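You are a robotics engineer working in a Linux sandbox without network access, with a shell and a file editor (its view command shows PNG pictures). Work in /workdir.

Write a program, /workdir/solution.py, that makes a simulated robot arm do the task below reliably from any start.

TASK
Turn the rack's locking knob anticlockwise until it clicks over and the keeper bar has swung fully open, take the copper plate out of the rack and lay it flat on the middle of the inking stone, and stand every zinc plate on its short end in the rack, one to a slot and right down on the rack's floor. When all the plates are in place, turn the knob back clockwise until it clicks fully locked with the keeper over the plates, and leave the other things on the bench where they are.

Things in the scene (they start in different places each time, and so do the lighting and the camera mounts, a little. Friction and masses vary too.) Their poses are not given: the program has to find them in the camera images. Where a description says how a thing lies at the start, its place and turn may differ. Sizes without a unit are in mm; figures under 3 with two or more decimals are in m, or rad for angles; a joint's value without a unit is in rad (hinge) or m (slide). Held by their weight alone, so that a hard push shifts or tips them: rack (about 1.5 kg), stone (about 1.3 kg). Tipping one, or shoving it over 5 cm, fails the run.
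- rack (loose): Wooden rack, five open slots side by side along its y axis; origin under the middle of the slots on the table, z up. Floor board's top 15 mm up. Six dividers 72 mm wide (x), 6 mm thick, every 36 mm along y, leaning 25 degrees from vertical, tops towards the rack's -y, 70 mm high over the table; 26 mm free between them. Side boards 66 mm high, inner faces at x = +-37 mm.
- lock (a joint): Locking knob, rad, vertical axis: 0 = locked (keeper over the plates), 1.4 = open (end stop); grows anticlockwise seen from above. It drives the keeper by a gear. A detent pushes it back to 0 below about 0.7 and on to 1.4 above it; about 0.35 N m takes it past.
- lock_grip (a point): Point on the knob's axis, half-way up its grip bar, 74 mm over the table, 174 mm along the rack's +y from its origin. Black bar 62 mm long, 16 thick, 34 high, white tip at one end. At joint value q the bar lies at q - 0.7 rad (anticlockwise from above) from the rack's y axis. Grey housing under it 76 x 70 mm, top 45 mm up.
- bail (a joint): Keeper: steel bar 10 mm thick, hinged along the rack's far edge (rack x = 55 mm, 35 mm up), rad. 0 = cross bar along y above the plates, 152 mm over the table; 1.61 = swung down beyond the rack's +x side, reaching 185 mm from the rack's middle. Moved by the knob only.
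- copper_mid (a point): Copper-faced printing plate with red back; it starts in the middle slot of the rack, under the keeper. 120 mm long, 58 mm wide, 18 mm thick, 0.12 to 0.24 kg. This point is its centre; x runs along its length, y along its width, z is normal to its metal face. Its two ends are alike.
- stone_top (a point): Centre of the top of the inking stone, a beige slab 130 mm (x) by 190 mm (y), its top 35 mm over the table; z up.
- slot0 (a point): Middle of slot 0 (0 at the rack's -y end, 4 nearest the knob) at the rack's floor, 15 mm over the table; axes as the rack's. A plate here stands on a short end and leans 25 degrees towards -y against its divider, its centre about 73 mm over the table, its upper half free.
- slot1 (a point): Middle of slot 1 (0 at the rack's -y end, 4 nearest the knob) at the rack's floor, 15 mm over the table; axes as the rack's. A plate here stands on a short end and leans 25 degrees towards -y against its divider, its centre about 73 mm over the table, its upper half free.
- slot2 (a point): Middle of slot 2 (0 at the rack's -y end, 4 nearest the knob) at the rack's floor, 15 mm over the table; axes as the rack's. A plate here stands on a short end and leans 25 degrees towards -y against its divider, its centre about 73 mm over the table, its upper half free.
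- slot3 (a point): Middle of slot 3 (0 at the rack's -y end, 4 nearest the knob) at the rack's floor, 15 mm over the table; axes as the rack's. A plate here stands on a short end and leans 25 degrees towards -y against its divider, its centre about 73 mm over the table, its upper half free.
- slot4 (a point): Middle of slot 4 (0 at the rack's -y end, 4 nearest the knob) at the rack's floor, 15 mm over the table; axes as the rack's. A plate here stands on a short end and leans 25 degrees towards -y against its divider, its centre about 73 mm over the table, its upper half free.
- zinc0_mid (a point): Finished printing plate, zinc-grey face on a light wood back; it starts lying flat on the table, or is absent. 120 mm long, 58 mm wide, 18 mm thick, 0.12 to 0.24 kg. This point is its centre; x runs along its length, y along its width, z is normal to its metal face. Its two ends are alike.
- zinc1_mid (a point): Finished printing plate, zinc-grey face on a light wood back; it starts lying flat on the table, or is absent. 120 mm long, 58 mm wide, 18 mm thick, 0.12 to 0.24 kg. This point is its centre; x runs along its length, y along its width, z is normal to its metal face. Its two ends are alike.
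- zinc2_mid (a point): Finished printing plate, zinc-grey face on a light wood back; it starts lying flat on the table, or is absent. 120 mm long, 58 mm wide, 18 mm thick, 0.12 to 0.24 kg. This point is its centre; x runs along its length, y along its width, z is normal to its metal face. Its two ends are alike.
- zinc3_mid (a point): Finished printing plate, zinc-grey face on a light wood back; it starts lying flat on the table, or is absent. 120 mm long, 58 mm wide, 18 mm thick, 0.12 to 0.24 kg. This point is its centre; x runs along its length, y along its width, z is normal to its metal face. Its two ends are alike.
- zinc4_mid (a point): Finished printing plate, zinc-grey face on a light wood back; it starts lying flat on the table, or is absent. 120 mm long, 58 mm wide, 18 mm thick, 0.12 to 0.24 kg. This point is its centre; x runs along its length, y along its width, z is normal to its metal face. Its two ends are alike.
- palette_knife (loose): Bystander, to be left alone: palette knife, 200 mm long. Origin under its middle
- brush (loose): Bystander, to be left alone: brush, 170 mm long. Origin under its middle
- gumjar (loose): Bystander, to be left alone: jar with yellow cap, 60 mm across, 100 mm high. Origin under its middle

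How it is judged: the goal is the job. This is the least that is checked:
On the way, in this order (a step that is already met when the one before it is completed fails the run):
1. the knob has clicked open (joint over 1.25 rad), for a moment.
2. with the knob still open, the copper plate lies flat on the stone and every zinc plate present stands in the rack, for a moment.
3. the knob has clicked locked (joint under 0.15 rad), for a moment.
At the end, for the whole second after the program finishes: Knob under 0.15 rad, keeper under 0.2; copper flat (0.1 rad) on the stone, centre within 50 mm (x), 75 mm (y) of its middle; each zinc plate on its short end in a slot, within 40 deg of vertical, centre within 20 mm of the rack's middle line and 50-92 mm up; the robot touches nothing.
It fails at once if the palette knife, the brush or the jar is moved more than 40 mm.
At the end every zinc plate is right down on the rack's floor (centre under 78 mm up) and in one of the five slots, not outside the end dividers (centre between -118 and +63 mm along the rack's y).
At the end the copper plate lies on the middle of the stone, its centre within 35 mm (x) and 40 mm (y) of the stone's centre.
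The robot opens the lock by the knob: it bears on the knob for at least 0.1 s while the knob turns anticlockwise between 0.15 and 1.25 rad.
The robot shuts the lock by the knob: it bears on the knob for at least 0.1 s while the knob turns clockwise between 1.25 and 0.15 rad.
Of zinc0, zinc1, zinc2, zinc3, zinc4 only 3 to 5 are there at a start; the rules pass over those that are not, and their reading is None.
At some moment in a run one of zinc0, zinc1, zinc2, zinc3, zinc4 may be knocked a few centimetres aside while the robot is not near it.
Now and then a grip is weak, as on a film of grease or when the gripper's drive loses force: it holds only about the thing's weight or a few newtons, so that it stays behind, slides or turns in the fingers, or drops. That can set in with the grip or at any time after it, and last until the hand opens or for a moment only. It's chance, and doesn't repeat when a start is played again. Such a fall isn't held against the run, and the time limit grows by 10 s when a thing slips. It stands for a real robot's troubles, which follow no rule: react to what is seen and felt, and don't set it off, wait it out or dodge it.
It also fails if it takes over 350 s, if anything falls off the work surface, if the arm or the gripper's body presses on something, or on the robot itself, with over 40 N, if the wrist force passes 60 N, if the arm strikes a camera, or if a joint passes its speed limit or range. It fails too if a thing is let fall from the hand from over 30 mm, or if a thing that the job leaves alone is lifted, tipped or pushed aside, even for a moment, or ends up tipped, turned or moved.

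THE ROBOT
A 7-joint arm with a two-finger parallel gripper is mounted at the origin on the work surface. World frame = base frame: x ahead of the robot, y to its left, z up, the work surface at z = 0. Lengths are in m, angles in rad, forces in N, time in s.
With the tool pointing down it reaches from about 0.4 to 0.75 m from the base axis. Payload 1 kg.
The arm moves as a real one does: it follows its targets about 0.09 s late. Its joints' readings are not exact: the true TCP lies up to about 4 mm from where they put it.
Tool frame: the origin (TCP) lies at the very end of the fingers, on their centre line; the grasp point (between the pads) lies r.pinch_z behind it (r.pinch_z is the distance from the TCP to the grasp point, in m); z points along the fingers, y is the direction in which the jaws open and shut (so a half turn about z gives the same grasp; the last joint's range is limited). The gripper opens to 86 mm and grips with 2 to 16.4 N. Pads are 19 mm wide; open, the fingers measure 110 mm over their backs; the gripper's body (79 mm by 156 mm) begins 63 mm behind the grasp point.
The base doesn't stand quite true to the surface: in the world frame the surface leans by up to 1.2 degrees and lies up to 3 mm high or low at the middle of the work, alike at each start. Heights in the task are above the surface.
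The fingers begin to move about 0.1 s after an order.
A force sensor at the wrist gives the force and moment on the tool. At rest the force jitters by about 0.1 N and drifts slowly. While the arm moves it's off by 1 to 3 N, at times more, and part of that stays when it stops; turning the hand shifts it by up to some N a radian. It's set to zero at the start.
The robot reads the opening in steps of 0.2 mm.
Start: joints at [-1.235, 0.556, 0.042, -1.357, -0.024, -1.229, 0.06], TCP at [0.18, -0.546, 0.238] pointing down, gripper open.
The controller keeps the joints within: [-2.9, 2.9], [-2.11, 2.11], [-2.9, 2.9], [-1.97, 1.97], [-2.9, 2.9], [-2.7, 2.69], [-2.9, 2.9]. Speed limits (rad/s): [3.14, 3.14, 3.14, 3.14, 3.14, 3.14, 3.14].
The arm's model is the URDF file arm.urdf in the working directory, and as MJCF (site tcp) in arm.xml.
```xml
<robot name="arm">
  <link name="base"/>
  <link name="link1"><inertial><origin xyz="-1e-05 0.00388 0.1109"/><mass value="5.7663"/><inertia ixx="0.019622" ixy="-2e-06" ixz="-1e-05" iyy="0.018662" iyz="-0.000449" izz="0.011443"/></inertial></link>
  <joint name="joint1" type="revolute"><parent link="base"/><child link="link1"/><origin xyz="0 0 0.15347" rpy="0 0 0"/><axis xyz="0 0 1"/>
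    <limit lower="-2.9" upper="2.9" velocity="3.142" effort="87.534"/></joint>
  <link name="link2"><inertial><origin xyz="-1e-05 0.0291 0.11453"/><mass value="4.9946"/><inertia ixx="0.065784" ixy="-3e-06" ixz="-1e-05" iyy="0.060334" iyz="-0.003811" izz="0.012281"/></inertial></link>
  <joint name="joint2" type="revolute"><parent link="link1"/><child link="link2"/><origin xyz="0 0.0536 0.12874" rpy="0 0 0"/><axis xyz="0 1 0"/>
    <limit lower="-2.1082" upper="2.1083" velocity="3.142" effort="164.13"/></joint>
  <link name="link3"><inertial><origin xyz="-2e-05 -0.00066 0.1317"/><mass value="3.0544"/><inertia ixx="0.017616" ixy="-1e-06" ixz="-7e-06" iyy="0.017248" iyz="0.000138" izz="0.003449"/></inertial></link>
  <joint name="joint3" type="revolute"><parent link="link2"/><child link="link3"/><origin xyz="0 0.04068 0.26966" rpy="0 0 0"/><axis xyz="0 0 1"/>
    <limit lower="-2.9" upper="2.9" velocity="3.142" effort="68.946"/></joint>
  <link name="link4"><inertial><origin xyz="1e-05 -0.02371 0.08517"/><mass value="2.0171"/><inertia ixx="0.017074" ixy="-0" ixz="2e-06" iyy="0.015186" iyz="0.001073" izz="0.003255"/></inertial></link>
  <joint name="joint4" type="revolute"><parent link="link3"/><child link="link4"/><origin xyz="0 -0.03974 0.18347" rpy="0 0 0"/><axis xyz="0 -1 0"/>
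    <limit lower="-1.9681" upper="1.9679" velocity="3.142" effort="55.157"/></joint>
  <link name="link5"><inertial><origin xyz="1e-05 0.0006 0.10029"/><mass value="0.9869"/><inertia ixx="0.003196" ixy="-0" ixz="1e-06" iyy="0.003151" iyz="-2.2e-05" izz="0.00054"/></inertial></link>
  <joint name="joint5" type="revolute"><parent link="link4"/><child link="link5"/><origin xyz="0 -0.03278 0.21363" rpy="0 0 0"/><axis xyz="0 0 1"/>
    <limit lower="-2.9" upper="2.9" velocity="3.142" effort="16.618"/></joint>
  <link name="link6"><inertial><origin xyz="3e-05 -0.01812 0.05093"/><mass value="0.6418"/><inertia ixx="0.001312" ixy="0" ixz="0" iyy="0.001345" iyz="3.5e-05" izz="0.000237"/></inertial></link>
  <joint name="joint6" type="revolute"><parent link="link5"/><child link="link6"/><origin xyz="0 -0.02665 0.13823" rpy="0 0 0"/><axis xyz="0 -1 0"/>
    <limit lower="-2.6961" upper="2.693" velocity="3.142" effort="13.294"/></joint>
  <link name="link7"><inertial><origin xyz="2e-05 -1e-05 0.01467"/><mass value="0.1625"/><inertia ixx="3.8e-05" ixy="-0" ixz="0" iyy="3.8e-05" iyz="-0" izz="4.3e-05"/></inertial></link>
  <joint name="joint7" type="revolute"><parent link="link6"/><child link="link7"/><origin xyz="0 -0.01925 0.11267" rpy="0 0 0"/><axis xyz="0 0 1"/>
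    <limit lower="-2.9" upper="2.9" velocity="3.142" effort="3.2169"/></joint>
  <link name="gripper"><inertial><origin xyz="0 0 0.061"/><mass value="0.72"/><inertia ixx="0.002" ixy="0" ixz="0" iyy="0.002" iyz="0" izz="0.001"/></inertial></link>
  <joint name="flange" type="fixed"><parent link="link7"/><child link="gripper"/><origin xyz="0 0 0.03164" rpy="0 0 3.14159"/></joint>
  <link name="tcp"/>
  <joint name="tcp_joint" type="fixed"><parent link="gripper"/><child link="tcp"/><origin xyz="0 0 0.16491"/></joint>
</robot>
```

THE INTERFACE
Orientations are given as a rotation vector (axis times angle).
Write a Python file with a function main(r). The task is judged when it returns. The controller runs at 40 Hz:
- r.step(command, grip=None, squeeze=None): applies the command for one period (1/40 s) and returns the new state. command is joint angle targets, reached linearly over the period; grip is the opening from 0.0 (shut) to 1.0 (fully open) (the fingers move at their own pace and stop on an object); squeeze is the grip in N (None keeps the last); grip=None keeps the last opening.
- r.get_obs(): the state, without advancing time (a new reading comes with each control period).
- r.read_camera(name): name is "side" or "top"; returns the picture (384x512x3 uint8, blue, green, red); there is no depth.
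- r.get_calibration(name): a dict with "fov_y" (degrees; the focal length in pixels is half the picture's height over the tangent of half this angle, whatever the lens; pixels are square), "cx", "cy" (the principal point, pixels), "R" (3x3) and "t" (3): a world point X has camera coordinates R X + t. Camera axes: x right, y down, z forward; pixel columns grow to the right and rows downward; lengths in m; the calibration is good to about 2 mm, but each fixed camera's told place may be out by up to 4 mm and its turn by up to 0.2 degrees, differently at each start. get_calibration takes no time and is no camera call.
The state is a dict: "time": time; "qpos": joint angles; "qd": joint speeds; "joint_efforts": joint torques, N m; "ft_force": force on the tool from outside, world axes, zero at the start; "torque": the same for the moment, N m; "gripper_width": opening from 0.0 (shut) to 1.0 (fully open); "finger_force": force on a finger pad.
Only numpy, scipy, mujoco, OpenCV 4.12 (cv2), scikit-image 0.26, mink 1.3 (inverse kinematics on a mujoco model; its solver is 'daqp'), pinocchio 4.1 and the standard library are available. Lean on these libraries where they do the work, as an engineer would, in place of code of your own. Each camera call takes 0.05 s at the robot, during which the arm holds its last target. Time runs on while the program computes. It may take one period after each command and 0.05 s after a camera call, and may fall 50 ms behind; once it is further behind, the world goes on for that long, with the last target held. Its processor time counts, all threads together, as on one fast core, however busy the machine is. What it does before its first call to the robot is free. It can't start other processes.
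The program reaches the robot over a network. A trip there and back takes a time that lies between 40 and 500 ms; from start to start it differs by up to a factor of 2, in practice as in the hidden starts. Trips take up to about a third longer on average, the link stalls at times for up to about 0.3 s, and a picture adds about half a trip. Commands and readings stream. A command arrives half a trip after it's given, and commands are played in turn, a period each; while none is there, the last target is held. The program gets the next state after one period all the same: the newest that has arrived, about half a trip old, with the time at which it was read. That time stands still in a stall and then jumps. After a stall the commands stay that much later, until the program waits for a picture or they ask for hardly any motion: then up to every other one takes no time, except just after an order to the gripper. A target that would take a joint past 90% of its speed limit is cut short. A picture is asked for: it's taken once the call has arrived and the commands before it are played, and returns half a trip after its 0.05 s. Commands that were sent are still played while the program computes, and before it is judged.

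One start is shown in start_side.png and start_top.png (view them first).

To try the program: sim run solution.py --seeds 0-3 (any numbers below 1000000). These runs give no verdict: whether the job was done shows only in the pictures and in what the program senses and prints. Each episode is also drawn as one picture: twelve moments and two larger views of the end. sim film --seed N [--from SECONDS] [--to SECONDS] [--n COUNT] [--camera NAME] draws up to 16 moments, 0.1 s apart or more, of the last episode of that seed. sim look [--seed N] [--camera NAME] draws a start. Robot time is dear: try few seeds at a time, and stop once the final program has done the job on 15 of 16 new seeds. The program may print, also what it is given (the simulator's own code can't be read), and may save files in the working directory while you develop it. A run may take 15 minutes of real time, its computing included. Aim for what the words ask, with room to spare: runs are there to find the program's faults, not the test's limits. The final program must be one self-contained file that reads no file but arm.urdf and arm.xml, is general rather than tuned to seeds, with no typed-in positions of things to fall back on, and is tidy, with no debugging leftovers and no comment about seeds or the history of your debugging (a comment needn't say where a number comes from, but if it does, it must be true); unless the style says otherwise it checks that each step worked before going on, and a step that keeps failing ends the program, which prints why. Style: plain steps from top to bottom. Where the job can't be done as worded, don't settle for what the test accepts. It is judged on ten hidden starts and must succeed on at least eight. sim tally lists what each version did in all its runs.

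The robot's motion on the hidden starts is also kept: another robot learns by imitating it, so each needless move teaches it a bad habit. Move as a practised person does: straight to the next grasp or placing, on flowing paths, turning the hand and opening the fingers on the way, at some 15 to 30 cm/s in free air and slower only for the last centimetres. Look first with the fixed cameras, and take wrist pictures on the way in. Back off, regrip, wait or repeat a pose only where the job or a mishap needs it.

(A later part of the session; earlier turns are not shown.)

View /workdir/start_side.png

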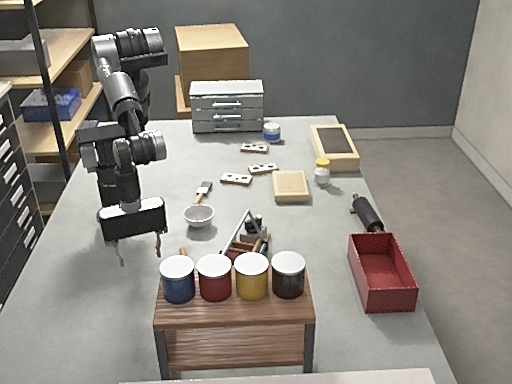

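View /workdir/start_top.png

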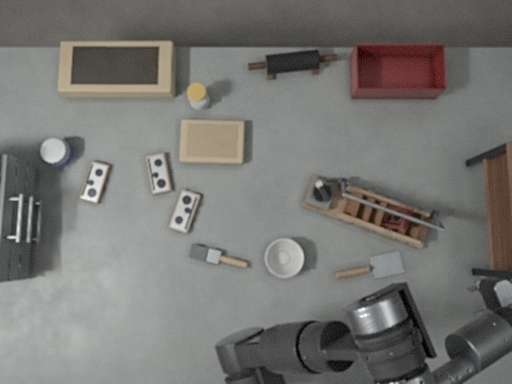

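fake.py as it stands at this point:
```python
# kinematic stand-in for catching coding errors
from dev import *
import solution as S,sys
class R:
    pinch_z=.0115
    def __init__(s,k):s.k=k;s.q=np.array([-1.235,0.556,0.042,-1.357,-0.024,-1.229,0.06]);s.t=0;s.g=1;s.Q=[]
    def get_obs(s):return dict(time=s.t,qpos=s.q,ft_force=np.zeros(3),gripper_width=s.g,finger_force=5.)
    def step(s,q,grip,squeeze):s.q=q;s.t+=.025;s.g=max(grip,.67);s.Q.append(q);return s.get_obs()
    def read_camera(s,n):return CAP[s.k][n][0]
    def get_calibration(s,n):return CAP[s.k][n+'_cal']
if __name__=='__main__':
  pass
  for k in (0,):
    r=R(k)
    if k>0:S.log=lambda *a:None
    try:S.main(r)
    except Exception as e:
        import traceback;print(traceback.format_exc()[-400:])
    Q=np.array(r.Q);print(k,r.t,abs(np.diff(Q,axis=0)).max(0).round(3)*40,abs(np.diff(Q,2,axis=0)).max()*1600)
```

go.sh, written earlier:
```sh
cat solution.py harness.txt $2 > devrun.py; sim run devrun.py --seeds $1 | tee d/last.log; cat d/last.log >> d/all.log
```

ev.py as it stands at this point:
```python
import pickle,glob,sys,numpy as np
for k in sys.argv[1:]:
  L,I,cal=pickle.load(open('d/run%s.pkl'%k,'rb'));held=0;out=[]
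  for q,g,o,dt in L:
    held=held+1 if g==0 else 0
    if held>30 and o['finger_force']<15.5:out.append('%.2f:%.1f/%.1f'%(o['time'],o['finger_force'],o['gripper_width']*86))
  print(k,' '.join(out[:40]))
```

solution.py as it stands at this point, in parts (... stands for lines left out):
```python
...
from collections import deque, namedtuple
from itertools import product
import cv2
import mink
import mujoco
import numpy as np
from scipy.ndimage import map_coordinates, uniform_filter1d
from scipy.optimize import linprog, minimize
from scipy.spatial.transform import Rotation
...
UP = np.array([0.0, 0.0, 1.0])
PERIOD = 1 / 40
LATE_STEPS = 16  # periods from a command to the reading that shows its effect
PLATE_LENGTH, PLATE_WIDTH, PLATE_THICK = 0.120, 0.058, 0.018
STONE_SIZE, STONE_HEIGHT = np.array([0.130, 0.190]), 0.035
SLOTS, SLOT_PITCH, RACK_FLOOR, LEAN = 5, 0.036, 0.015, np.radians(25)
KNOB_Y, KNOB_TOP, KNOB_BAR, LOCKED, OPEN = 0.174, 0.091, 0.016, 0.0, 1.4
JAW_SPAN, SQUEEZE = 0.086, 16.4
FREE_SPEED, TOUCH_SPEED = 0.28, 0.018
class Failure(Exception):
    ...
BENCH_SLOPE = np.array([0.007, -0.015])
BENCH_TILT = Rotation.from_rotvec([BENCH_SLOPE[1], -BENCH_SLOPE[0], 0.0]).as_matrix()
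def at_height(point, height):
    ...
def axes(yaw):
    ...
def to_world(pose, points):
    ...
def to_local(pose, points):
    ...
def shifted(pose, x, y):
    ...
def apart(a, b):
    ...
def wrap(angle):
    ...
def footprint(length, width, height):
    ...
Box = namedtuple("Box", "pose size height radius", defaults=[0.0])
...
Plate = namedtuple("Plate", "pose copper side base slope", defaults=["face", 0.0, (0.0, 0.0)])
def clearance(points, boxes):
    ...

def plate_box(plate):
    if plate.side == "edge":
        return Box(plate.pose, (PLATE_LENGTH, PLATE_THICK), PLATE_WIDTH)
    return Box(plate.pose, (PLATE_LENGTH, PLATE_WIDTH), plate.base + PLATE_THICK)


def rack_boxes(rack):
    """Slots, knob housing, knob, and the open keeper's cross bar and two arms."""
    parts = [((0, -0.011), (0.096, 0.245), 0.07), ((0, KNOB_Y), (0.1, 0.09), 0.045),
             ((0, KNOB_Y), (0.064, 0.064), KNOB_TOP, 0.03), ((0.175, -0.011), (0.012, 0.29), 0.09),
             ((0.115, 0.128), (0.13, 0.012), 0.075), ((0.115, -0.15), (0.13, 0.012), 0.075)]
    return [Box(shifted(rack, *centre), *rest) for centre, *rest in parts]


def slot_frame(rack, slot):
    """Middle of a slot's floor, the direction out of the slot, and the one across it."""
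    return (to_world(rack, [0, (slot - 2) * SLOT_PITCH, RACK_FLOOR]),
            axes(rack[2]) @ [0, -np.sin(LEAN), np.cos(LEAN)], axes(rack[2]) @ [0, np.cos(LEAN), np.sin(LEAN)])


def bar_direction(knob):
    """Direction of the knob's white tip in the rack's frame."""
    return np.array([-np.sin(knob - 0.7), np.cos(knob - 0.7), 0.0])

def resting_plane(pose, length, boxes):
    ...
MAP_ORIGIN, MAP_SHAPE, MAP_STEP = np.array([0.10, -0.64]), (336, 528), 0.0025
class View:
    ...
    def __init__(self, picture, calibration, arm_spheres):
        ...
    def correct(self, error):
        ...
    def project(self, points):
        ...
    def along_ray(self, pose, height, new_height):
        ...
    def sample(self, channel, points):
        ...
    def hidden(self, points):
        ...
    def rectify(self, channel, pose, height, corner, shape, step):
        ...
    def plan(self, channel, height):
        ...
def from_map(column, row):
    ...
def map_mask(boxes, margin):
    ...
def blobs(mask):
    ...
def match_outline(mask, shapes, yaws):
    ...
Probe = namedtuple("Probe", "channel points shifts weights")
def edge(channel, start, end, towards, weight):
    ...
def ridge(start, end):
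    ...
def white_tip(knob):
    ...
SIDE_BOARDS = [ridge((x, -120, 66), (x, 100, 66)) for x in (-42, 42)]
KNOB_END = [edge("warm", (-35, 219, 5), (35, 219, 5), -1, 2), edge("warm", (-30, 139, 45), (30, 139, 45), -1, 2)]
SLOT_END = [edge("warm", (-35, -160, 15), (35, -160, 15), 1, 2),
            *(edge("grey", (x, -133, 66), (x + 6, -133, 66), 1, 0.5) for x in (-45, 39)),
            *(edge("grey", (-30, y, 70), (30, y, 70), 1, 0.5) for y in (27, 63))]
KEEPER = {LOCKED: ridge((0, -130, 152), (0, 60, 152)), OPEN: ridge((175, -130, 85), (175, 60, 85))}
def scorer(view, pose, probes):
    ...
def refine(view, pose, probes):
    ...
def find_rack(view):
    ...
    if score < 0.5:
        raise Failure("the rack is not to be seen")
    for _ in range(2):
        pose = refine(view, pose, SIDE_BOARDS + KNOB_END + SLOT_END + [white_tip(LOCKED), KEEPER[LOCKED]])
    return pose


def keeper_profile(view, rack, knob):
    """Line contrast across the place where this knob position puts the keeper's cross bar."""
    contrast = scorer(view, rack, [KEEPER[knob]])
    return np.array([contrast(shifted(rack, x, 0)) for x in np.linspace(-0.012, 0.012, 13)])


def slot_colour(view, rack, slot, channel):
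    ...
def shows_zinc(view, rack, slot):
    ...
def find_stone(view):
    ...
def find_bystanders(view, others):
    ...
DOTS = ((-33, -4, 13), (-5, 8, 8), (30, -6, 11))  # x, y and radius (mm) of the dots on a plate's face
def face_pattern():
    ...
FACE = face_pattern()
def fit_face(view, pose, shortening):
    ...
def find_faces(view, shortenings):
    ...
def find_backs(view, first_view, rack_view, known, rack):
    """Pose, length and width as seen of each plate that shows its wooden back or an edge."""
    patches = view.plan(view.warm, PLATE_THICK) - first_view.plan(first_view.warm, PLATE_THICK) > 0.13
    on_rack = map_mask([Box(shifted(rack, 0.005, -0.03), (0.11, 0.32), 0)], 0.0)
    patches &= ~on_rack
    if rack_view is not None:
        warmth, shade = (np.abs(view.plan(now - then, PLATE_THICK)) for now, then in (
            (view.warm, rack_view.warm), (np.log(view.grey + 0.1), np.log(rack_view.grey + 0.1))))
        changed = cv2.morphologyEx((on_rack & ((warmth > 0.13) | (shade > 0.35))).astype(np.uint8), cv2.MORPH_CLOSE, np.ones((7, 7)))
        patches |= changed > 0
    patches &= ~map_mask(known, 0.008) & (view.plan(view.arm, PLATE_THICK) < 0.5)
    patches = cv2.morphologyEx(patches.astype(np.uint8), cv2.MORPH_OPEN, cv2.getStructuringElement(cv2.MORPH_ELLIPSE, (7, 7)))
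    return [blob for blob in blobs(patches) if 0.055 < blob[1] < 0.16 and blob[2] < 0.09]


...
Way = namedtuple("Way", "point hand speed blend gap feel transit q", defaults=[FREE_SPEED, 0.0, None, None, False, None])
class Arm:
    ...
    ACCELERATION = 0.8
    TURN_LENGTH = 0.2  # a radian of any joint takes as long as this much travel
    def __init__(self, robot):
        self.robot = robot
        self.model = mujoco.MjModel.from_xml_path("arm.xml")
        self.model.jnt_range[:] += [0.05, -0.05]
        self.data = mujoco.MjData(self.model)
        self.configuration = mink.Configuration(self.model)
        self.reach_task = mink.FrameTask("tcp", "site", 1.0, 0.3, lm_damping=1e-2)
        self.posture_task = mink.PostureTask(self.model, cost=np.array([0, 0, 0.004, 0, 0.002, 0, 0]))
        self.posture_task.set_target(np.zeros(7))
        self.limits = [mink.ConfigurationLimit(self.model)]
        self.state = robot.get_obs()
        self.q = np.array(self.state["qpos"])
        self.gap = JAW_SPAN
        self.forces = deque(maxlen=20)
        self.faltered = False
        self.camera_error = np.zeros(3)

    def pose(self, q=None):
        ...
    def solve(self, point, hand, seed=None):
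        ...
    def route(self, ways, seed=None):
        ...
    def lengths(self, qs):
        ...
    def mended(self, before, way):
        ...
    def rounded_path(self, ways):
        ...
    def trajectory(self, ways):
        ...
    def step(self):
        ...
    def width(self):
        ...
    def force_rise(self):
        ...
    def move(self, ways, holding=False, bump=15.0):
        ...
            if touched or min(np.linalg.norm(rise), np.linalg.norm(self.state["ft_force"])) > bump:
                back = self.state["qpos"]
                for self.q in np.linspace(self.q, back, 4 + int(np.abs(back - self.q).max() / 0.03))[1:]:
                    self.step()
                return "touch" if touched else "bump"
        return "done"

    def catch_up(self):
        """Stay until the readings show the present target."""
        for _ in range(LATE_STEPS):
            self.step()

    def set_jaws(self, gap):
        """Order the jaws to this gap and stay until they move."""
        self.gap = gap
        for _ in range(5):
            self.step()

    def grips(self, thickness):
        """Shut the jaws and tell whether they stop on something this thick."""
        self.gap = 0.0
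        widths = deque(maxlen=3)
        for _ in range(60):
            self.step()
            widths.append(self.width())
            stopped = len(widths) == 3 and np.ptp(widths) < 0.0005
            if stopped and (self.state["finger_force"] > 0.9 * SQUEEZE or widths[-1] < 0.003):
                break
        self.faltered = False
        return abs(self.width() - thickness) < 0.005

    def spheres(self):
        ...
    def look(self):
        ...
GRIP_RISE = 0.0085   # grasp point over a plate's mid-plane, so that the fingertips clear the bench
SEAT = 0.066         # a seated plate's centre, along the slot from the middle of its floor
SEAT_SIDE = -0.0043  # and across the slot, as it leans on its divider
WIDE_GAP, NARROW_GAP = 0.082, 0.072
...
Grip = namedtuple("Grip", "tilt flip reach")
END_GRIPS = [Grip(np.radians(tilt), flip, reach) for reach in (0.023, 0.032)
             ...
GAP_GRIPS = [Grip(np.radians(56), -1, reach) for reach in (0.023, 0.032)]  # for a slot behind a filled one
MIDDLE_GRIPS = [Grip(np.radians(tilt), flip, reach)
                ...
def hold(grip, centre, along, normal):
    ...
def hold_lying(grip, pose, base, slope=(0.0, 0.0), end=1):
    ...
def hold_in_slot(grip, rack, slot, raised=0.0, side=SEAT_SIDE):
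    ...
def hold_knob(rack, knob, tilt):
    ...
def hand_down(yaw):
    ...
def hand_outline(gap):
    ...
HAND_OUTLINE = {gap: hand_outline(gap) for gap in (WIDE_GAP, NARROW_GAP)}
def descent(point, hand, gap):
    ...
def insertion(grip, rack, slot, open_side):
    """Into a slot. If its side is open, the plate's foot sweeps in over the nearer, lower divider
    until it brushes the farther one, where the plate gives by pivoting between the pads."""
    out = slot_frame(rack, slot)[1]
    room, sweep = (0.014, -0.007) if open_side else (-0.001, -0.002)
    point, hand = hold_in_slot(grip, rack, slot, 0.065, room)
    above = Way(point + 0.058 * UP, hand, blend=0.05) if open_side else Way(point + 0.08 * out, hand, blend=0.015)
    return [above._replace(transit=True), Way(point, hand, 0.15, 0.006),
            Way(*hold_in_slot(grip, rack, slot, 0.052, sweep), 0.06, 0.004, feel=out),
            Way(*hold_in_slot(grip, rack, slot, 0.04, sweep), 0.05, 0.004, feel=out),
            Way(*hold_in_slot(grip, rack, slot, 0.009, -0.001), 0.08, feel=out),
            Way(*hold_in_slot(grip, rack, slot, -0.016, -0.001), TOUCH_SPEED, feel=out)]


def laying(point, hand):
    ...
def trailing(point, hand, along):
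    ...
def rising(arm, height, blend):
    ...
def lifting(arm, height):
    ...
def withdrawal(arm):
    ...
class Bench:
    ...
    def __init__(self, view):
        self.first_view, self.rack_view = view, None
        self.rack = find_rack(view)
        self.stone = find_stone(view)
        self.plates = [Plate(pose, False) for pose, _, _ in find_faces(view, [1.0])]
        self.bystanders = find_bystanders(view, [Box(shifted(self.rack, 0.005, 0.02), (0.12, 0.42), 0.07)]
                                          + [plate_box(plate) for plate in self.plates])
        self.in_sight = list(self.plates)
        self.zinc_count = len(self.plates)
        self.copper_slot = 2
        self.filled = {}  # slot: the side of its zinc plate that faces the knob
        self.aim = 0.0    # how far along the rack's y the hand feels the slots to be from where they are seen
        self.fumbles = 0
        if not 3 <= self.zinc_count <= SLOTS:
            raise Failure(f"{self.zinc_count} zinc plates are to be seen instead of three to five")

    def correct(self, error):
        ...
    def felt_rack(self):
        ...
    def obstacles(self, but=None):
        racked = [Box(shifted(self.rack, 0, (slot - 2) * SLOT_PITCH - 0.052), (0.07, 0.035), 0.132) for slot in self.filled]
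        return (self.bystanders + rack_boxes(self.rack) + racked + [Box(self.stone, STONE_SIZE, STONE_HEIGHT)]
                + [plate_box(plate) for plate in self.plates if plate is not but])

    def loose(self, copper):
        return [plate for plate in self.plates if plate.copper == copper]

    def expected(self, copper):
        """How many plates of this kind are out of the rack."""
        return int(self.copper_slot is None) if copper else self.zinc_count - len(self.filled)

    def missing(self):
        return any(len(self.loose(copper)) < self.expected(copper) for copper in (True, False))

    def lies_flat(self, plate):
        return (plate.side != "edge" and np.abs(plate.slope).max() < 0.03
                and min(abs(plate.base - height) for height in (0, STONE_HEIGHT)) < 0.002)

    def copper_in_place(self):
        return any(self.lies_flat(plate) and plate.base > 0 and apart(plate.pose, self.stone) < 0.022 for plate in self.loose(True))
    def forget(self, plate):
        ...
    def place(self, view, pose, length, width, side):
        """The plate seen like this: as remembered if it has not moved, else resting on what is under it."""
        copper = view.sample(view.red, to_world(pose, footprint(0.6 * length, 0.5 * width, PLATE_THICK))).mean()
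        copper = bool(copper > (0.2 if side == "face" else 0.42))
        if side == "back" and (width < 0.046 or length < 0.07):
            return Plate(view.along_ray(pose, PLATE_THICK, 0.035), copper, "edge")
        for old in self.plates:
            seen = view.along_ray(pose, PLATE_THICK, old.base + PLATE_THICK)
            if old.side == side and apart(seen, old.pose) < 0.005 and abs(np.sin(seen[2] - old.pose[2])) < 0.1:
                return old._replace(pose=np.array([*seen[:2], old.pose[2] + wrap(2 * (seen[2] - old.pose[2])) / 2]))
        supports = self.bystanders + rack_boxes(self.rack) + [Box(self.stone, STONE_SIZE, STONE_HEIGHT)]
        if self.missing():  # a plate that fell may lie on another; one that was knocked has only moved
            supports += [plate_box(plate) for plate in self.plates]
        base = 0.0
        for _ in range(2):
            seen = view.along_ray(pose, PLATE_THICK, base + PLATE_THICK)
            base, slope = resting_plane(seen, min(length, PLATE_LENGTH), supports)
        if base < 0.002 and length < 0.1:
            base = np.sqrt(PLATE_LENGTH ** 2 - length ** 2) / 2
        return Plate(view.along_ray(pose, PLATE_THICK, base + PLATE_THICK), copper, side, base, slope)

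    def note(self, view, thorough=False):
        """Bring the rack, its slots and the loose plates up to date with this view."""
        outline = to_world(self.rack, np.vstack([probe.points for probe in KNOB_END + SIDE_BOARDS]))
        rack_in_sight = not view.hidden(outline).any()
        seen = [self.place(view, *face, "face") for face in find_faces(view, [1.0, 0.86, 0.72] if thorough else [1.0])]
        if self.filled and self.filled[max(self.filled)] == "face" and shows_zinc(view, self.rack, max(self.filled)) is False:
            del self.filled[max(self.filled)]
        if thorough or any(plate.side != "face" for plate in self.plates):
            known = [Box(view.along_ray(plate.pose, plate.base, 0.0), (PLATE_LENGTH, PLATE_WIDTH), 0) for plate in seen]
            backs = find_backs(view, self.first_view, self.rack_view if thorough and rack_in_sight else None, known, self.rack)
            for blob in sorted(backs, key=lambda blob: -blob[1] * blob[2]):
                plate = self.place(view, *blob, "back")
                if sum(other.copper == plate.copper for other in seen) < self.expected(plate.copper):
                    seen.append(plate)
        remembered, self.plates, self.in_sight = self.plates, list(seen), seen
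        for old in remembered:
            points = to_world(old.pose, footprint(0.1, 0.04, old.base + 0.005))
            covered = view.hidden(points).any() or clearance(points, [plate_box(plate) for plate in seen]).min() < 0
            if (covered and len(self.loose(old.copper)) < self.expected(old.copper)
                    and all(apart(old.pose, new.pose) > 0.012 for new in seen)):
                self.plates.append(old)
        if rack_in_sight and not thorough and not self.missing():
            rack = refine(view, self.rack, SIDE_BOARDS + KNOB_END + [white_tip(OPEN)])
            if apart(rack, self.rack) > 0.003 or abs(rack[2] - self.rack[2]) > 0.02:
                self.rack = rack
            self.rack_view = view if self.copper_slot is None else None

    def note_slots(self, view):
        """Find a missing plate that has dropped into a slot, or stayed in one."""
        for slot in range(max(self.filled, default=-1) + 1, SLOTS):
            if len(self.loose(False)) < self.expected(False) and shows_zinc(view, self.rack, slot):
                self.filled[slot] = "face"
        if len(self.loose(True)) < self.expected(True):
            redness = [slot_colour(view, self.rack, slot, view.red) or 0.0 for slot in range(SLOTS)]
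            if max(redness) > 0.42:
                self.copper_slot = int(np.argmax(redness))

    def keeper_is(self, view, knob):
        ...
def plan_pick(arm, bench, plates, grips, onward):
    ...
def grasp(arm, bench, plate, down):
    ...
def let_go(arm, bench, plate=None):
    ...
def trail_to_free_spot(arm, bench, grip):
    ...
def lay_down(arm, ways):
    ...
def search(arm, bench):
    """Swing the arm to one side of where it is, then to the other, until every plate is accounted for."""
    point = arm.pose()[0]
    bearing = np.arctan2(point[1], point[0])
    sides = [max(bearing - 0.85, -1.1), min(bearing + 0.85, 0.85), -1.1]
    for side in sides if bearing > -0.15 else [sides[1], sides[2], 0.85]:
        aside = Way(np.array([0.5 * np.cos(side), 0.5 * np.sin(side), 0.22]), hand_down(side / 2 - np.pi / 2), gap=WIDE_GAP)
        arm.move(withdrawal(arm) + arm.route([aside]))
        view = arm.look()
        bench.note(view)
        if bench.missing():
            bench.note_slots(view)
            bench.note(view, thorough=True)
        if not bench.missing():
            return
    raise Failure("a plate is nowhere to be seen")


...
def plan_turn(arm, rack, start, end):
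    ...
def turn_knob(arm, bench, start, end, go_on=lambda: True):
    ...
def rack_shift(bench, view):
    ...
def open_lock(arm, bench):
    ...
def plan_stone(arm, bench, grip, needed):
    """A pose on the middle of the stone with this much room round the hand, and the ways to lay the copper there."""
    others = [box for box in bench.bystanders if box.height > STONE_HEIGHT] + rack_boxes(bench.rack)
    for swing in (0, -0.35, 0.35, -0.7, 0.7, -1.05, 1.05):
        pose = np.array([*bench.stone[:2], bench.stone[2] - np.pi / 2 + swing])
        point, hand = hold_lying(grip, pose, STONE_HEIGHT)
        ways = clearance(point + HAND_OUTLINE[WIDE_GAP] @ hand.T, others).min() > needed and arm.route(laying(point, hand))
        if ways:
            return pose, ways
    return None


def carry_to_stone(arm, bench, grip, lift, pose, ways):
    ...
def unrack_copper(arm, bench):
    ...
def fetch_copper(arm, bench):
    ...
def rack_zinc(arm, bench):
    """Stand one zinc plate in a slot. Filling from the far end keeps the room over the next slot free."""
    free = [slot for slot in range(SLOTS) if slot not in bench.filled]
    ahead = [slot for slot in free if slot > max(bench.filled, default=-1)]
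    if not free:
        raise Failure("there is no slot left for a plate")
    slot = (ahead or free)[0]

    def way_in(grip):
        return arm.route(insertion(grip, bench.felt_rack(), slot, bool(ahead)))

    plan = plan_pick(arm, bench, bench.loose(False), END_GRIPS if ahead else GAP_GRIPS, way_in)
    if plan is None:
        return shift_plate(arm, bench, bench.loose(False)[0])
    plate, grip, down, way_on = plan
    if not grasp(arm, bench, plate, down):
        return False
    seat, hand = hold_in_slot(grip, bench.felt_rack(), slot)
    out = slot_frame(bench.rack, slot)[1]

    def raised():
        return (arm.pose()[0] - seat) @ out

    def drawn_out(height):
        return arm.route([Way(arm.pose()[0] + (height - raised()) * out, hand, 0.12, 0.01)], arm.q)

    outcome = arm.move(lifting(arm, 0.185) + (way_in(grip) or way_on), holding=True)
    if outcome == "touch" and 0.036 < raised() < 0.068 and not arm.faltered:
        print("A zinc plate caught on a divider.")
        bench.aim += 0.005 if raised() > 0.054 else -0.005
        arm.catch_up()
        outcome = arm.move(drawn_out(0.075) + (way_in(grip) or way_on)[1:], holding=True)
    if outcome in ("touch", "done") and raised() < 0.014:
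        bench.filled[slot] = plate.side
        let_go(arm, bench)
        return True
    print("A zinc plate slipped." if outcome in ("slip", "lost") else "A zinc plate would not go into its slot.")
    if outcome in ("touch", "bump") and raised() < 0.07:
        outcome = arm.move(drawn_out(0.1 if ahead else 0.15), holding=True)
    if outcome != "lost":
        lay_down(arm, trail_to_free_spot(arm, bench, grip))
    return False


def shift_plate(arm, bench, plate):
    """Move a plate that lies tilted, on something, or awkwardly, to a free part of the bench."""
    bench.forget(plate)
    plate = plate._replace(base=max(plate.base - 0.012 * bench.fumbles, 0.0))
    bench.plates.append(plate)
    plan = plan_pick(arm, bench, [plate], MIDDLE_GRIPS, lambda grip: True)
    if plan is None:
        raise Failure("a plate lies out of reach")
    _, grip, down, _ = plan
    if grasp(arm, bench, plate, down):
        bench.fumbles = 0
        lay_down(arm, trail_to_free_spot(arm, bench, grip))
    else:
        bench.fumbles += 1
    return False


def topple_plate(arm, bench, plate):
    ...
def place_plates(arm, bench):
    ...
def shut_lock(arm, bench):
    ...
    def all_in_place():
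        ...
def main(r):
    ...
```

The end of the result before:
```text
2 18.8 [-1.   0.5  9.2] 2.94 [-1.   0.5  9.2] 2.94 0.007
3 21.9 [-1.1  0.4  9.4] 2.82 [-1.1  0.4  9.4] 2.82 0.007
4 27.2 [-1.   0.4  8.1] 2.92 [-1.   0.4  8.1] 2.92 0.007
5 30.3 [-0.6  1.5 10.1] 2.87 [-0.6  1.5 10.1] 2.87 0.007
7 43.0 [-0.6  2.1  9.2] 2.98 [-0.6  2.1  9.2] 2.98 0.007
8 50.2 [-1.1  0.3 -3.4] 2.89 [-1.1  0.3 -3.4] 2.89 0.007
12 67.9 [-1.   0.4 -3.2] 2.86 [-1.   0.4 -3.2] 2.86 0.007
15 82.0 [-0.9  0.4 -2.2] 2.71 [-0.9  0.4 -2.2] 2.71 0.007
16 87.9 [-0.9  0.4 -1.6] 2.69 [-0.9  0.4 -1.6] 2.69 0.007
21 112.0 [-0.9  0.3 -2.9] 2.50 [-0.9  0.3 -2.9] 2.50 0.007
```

```bash
cd /workdir && cat > e4.py <<'E'
exec(open('ed.py').read())
rep('''        self.faltered = False
        return abs(self.width() - thickness) < 0.005''','''        self.faltered = self.width() > thickness + 0.001  # it sits askew
        return abs(self.width() - thickness) < 0.005''')
rep('''def keeper_profile(''','''def follow_rack(view, rack):
    """The open rack's pose: as it was, unless its knob end is in sight and has clearly been shoved."""
    if view.hidden(to_world(rack, np.vstack([probe.points for probe in KNOB_END + [white_tip(OPEN)]]))).any():
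        return rack
    probes = SIDE_BOARDS + KNOB_END + [white_tip(OPEN)]
    contrast = scorer(view, rack, probes)
    guesses = [shifted(rack, x, y) for x, y in product(np.linspace(-0.012, 0.012, 7), np.linspace(-0.028, 0.028, 15))]
    fit = refine(view, max(guesses, key=contrast), probes)
    return fit if contrast(fit) > 1.2 * contrast(rack) and contrast(fit) > 1.5 else rack


def keeper_profile(''')
rep("""        if rack_in_sight and not thorough and not self.missing():
            rack = refine(view, self.rack, SIDE_BOARDS + KNOB_END + [white_tip(OPEN)])
            if apart(rack, self.rack) > 0.003 or abs(rack[2] - self.rack[2]) > 0.02:
                self.rack = rack
""","""        if rack_in_sight and not thorough and not self.missing():
""")
rep('''        """Bring the rack, its slots and the loose plates up to date with this view."""
''','''        """Bring the rack, its slots and the loose plates up to date with this view."""
        self.rack = follow_rack(view, self.rack)
''')
rep("""    return [blob for blob in blobs(patches) if 0.055 < blob[1] < 0.16 and blob[2] < 0.09]""",
"""    return [(pose, length, width) for pose, length, width in blobs(patches) if 0.055 < length < 0.16 and width < 0.09
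            and not view.hidden(to_world(pose, footprint(length + 0.01, width + 0.01, PLATE_THICK))).any()]""")
rep("""        supports = self.bystanders + rack_boxes(self.rack) + [Box(self.stone, STONE_SIZE, STONE_HEIGHT)]
        if self.missing():  # a plate that fell may lie on another; one that was knocked has only moved
            supports += [plate_box(plate) for plate in self.plates]
""","""        supports = self.bystanders + rack_boxes(self.rack) + [Box(self.stone, STONE_SIZE, STONE_HEIGHT)]
        if length < 0.113:  # at full length it is level, so under the keeper and not leaning on it
            supports += keeper_boxes(self.rack)
        if self.missing():  # a plate that fell may lie on another; one that was knocked has only moved
            supports += [plate_box(old) for old in self.plates
                         if apart(old.pose, pose) > 0.025 or abs(np.sin(old.pose[2] - pose[2])) > 0.5]
""")
between("def rack_boxes","def slot_frame",'''def rack_boxes(rack):
    """The slots, the knob's housing and the knob."""
    return [Box(shifted(rack, 0, -0.011), (0.096, 0.245), 0.07), Box(shifted(rack, 0, KNOB_Y), (0.1, 0.09), 0.045),
            Box(shifted(rack, 0, KNOB_Y), (0.064, 0.064), KNOB_TOP, 0.03)]


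def keeper_boxes(rack):
    """The open keeper's cross bar and its two arms."""
    return [Box(shifted(rack, 0.175, -0.011), (0.012, 0.29), 0.09),
            *(Box(shifted(rack, 0.115, y), (0.13, 0.012), 0.075) for y in (0.128, -0.15))]


''')
rep("""        return (self.bystanders + rack_boxes(self.rack) + racked + [Box(self.stone, STONE_SIZE, STONE_HEIGHT)]
                + [plate_box""","""        return (self.bystanders + rack_boxes(self.rack) + keeper_boxes(self.rack) + racked
                + [Box(self.stone, STONE_SIZE, STONE_HEIGHT)] + [plate_box""")
rep("if box.height > STONE_HEIGHT] + rack_boxes(bench.rack)","if box.height > STONE_HEIGHT] + rack_boxes(bench.rack) + keeper_boxes(bench.rack)")
rep("Way(*hold_in_slot(grip, rack, slot, 0.04, sweep), 0.05, 0.004, feel=out)","Way(*hold_in_slot(grip, rack, slot, 0.035, sweep + 0.001), 0.05, 0.004, feel=out)")
between("    seat, hand = hold_in_slot(grip, bench.felt_rack(), slot)","def shift_plate",'''    outcome = arm.move(lifting(arm, 0.185) + (way_in(grip) or way_on), holding=True)
    point, hand = arm.pose()
    out = slot_frame(bench.rack, slot)[1]
    raised = (point - hold_in_slot(grip, bench.felt_rack(), slot)[0]) @ out
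    if outcome in ("touch", "done") and raised < 0.014:
        bench.filled[slot], bench.jammed = plate.side, False
        let_go(arm, bench)
        return True
    print("A zinc plate slipped." if outcome in ("slip", "lost") else "A zinc plate would not go into its slot.")
    if outcome in ("touch", "bump") and raised < 0.07:
        if bench.jammed:  # a fresh grip has not helped, so aim away from the divider that was hit
            bench.aim += 0.005 if raised > 0.054 else -0.005
        bench.jammed = True
        back_out = Way(point + ((0.09 if ahead else 0.15) - raised) * out, hand, 0.12)
        outcome = arm.move(arm.route([back_out], arm.q), holding=True)
    if outcome != "lost":
        lay_down(arm, trail_to_free_spot(arm, bench, grip))
    return False


''')
rep("        self.fumbles = 0\n        if not 3","        self.jammed = False\n        self.fumbles = 0\n        if not 3")
between("    def catch_up","    def set_jaws","")
save()
E
python e4.py && cat > a13.py <<'E'
import pickle,sys,numpy as np,solution as S
from fake import R
np.set_printoptions(suppress=True,linewidth=200)
arm=S.Arm(R(0))
for k in sys.argv[1:]:
  L,I,cal=pickle.load(open('d/run%s.pkl'%k,'rb'));v0=S.View(I[0][2],cal['top'],[]);rack=S.find_rack(v0)
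  P=S.SIDE_BOARDS+S.KNOB_END+[S.white_tip(S.OPEN)];Q=S.SIDE_BOARDS+S.SLOT_END;out=[]
  for j,(n,_,im,o) in enumerate(I[:-1]):
    arm.q=o['qpos'];v=S.View(im,cal['top'],arm.spheres())
    if j==1:rack=rack+S.refine(v,rack,Q)-S.refine(v0,rack,Q)
    if j>1 and not v.hidden(S.to_world(rack,np.vstack([p.points for p in S.KNOB_END+[S.white_tip(1.4)]]))).any():
      f=S.scorer(v,rack,P);r=S.follow_rack(v,rack);b=S.refine(v,rack,P)
      out.append('%d:%.1f/%.2f'%(j,f(rack),f(b)/f(rack))+('' if r is rack else ' MOVE%s %.1f'%(((r-rack)*1e3).round(1),f(r))));rack=r
  print(k,*out)
E
python a13.py 257058 037949 101017 050772 233629 148967 092064 196405 099885
```

```text
257058 2:2.8/1.03 3:2.8/1.02 4:2.8/1.03 5:2.8/1.03 7:2.9/1.02 8:2.6/1.13 10:1.5/1.18 12:2.5/1.13 15:2.4/1.11 16:2.4/1.11 18:1.7/1.15 21:2.2/1.12 22:0.1/22.77 MOVE[ 5.6 14.5  7.6] 1.7 24:2.6/1.00 26:2.0/1.26 MOVE[-1.6  2.9 -8.3] 2.5
037949 2:2.6/1.00 3:2.6/1.00 5:2.5/1.00 6:1.4/1.00 7:2.9/1.00 8:2.6/1.00 10:2.8/1.00 11:2.6/1.00 12:2.8/1.00 14:2.8/1.00 15:2.4/1.00 16:1.5/1.94 MOVE[ -4.6  -4.6 -27.1] 2.9 17:2.8/1.00 19:2.7/1.00 20:2.7/1.00 23:2.1/1.01 25:2.3/1.02
101017 3:2.7/1.02 4:1.3/1.01 6:2.5/1.01 9:2.5/1.02 10:2.2/1.02 11:2.5/1.02
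050772 2:2.4/1.00 4:1.9/1.00 5:2.8/1.00 6:2.6/1.00 7:2.3/1.00 8:1.0/1.11 9:2.6/1.03 10:2.2/1.03
233629 3:3.1/1.02 5:3.1/1.01 7:2.9/1.01
148967 3:2.8/1.04 5:2.8/1.03
092064 3:2.3/1.00 5:2.7/1.00 7:2.5/1.00 9:2.1/1.00 11:2.0/1.01
196405 3:2.7/1.05 7:2.9/1.03 9:2.8/1.03 10:1.3/1.08 11:2.8/1.03 13:2.8/1.03
099885 5:3.4/1.01 7:3.1/1.01 9:2.9/1.01 11:2.9/1.01
```

```bash
cd /workdir && cat > e5.py <<'E'
exec(open('ed.py').read())
between("    def note(self, view","    def note_slots",'''    def note(self, view, thorough=False, suspect_rack=False):
        """Bring the rack, its slots and the loose plates up to date with this view. A thorough look
        also finds tilted and overturned plates, and with `suspect_rack` those that lie on the rack."""
        self.rack = follow_rack(view, self.rack)
        rack_in_sight = not view.hidden(to_world(self.rack, np.vstack([probe.points for probe in SIDE_BOARDS]))).any()
        if self.filled and self.filled[max(self.filled)] == "face" and shows_zinc(view, self.rack, max(self.filled)) is False:
            del self.filled[max(self.filled)]
        faces = [self.place(view, *face, "face") for face in find_faces(view, [1.0, 0.86, 0.72] if thorough else [1.0])]
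        backs = []
        if thorough or any(plate.side != "face" for plate in self.plates):
            known = [Box(view.along_ray(plate.pose, plate.base, 0.0), (PLATE_LENGTH, PLATE_WIDTH), 0) for plate in faces]
            patches = find_backs(view, self.first_view, self.rack_view if suspect_rack and rack_in_sight else None, known, self.rack)
            backs = [self.place(view, *patch, "back") for patch in sorted(patches, key=lambda patch: -patch[1] * patch[2])]
        hidden, buried = [], []
        for old in self.plates:
            points = to_world(old.pose, footprint(PLATE_LENGTH + 0.012, PLATE_WIDTH + 0.012, old.base + PLATE_THICK))
            if view.hidden(points).any():
                hidden.append(old)
            elif clearance(points - 0.013 * UP, [plate_box(plate) for plate in faces + backs]).min() < -0.006:
                buried.append(old)
        self.plates, self.in_sight = list(faces), faces + backs
        for plate in hidden + backs + buried:
            if self.short_of(plate.copper) and all(apart(plate.pose, other.pose) > 0.012 for other in self.plates):
                self.plates.append(plate)
        if rack_in_sight and self.copper_slot is None and not thorough and not self.missing():
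            self.rack_view = view

''')
between("    def expected(self","    def lies_flat",'''    def short_of(self, copper):
        """Whether fewer plates of this kind are known to lie about than are out of the rack."""
        return len(self.loose(copper)) < (int(self.copper_slot is None) if copper else self.zinc_count - len(self.filled))

    def missing(self):
        return self.short_of(True) or self.short_of(False)

''')
rep("if len(self.loose(False)) < self.expected(False) and","if self.short_of(False) and")
rep("if len(self.loose(True)) < self.expected(True):","if self.short_of(True):")
rep("for side in sides if bearing > -0.15 else [sides[1], sides[2], 0.85]:","for attempt, side in enumerate(sides if bearing > -0.15 else [sides[1], sides[2], 0.85]):")
rep("bench.note(view, thorough=True)","bench.note(view, thorough=True, suspect_rack=attempt > 0)")
rep("""        patches |= changed > 0
""","""        patches |= cv2.morphologyEx(changed, cv2.MORPH_OPEN, cv2.getStructuringElement(cv2.MORPH_ELLIPSE, (15, 15))) > 0
""")
save()
h=open('harness.txt').read()
h=h.replace("def _n(s, v, thorough=False):","def _n(s, v, thorough=False, **k):").replace("_nt(s, v, thorough)","_nt(s, v, thorough, **k)")
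open('harness.txt','w').write(h)
f=open('faults.txt').read()
f=f.replace("    return ok\n","    if ok and th == KNOB_BAR: _F['kn'] = _F.get('kn', 0) + 1; _F['t'] = 0; _F['on'] = PLAN.get('k%d' % _F['kn']); _F['k'] = 0\n    return ok\n").replace("if mode == 'drop'","if mode == 'open': grip = 0.9\n            if mode == 'drop'")
open('faults.txt','w').write(f)
E
python e5.py; grep -n "expected" solution.py
cat > f4.txt <<'E'
PLAN = {'k1': ('weak', lambda t, p: True), 'k3': ('weak', lambda t, p: True), 'k2': None, 1: ('drop', lambda t, p: t > 0.25), 4: ('drop', lambda t, p: t > 1.5 and p[1] < -0.2 and p[2] < 0.215)}
E
cat faults.txt f4.txt > x.txt; sh go.sh 24 x.txt | sed 's/np.float64//g'
```

```text
seed 24: ran (30.36 s, 1.37 s of it while the program computed)
  peaks (forces smoothed over 0.04 s; joint_speed as a share of its limit): {'wrist_N': 18.54, 'joint_speed': 0.45}
  printed:
    key 193067
    0.0 start [ 0.4736 -0.4146 -0.1255] [0.6912 0.0962 0.0873] 4
    4.2 FAULT weak [ 0.5059 -0.2306  0.085 ]
    The knob has not clicked over.
    12.6 opened [0. 0. 0.]
    15.2   unrack_copper done to end 0.0 
    16.1 FAULT drop [ 0.4679 -0.4554  0.1231]
    17.0   carry_to_stone slip to end 576.5 falter
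    The copper plate slipped.
    17.2   lay_down lost to end 576.6 falter
    19.7   search done to end 0.0 
    19.7   note n 4 filled {} missing True cu None rack [0. 0. 0.]
    19.7   note n 4 filled {} missing True cu None rack [0. 0. 0.]
    23.1   search done to end 0.0 
    23.1   note n 4 filled {} missing True cu None rack [0. 0. 0.]
    23.1   note n 4 filled {} missing True cu None rack [0. 0. 0.]
    28.2   search done to end 0.0 
    28.2   note P([ 0.448 -0.054  0.929] Zn face 0.009 [-0.    0.41]) n 4 filled {} missing True cu None rack [0. 0. 0.]
    28.2   note n 4 filled {} missing True cu None rack [0. 0. 0.]
    Stopped: a plate is nowhere to be seen.
seed 24 drawn, picture: /workdir/pics/film_31_24.png
1 run
```

```bash
cd /workdir && python - <<'E'
import pickle,cv2,numpy as np,solution as S
from fake import R
arm=S.Arm(R(0));T=[]
L,I,cal=pickle.load(open('d/run193067.pkl','rb'));rack=S.find_rack(S.View(I[0][2],cal['top'],[]))
for j,x in enumerate(I):
    arm.q=x[3]['qpos'];v=S.View(x[2],cal['top'],arm.spheres());print(j,x[3]['time'],[S.slot_colour(v,rack,s,v.red) for s in range(5)])
    im=cv2.resize(x[2][120:270,230:460],None,fx=2.6,fy=2.6,interpolation=cv2.INTER_CUBIC);cv2.putText(im,'%d %.1f'%(j,x[3]['time']),(5,15),0,.5,(0,255,255));T.append(im)
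while len(T)%3:T.append(T[0]*0)
cv2.imwrite('d/z.png',np.vstack([np.hstack(T[i:i+3]) for i in range(0,len(T),3)]))
E
```

View /workdir/d/z.png

```text
0 0.3333 [np.float32(0.30258262), np.float32(0.25377038), np.float32(0.32024425), np.float32(0.2326792), np.float32(0.23080933)]
1 6.45 [np.float32(0.38053772), np.float32(0.31589615), np.float32(0.42092162), np.float32(0.30385435), np.float32(0.29155493)]
2 7.9417 [np.float32(0.34268567), np.float32(0.3220278), np.float32(0.28987953), np.float32(0.16623503), None]
3 13.075 [np.float32(0.32917053), np.float32(0.3618189), np.float32(0.47675526), np.float32(0.32976365), np.float32(0.30982757)]
4 20.1333 [np.float32(0.3326251), np.float32(0.33523405), np.float32(0.40589374), np.float32(0.28758594), np.float32(0.28325546)]
5 23.8167 [np.float32(0.3382755), np.float32(0.32706025), np.float32(0.4044574), np.float32(0.26855487), np.float32(0.26479673)]
6 28.625 [np.float32(0.32754147), np.float32(0.32700738), np.float32(0.40421888), np.float32(0.2740391), np.float32(0.2582931)]
```

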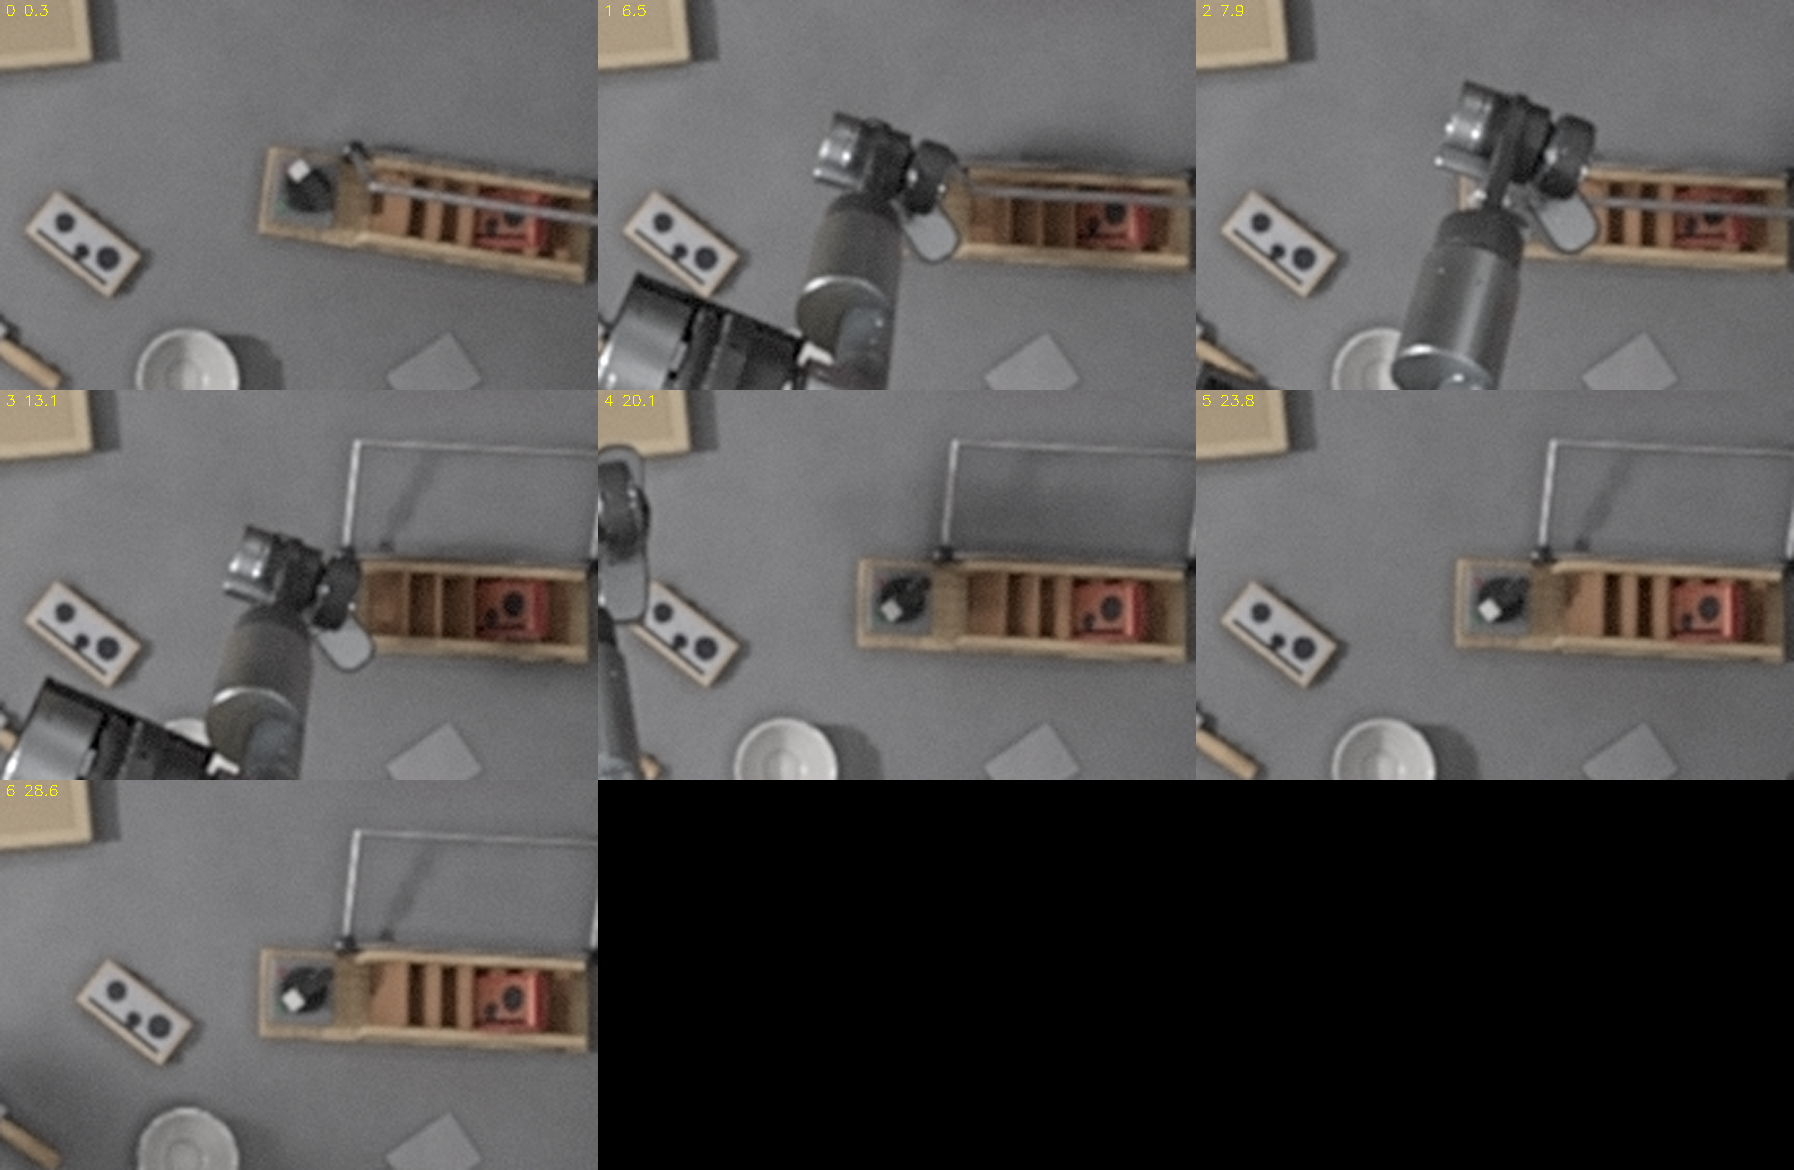

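```bash
cd /workdir && cat > a14.py <<'E'
import pickle,sys,numpy as np,solution as S
from fake import R
np.set_printoptions(suppress=True,linewidth=200,precision=2)
arm=S.Arm(R(0));Q=S.SIDE_BOARDS+S.SLOT_END
def sc(v,rack,slot):
    floor,out,across=S.slot_frame(rack,slot)
    P=np.array([floor+s*out+.004*across+x*S.axes(rack[2])[:,0] for s in np.linspace(.058,.122,12) for x in np.linspace(-.024,.024,9)])
    return np.nan if v.hidden(P).any() else v.sample(v.red-.6*v.warm,P).mean()
for k in sys.argv[1:]:
  L,I,cal=pickle.load(open('d/run%s.pkl'%k,'rb'));v0=S.View(I[0][2],cal['top'],[]);rack=S.find_rack(v0);mx=[]
  for j,(n,_,im,o) in enumerate(I[:-1] if len(I)>8 else I):
    arm.q=o['qpos'];v=S.View(im,cal['top'],arm.spheres())
    if j==1 or (k=='193067' and j<4):rack=S.refine(v,S.refine(v,rack,Q),Q)
    elif j:rack=S.follow_rack(v,rack)
    x=np.array([sc(v,rack,s) for s in range(5)])
    if j==1 or k=='193067':print(k,j,x)
    elif j>1 and not np.isnan(x).all():mx.append(np.nanmax(x))
  if mx:print('   no copper: max %.3f'%max(mx))
E
python a14.py 193067 257058 037949 101017 050772 233629 148967 092064 196405 099885 026373
```

```text
193067 0 [-0.03  0.05  0.06  0.01 -0.03]
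193067 1 [-0.03  0.05  0.05  0.   -0.03]
193067 2 [-0.03  0.05  0.06  0.01 -0.03]
193067 3 [-0.04  0.07  0.07  0.   -0.05]
193067 4 [-0.04  0.06  0.06 -0.   -0.05]
193067 5 [-0.04  0.06  0.06 -0.   -0.06]
193067 6 [-0.04  0.06  0.06 -0.   -0.05]
257058 1 [-0.03  0.09  0.07  0.01 -0.03]
   no copper: max -0.019
037949 1 [-0.04  0.07  0.08  0.01 -0.04]
   no copper: max 0.010
101017 1 [-0.02  0.08  0.05  0.01 -0.01]
   no copper: max -0.006
050772 1 [-0.03  0.09  0.08  0.01 -0.02]
   no copper: max 0.002
233629 1 [-0.04  0.07  0.06  0.   -0.03]
   no copper: max -0.027
148967 1 [-0.05  0.07  0.06 -0.01 -0.05]
   no copper: max -0.015
092064 1 [-0.02  0.07  0.06  0.01 -0.02]
   no copper: max 0.005
196405 1 [-0.03  0.07  0.06  0.   -0.04]
   no copper: max 0.009
099885 1 [-0.04  0.05  0.05 -0.01 -0.05]
   no copper: max -0.019
026373 1 [-0.01  0.09  0.07  0.02 -0.02]
   no copper: max 0.011
```

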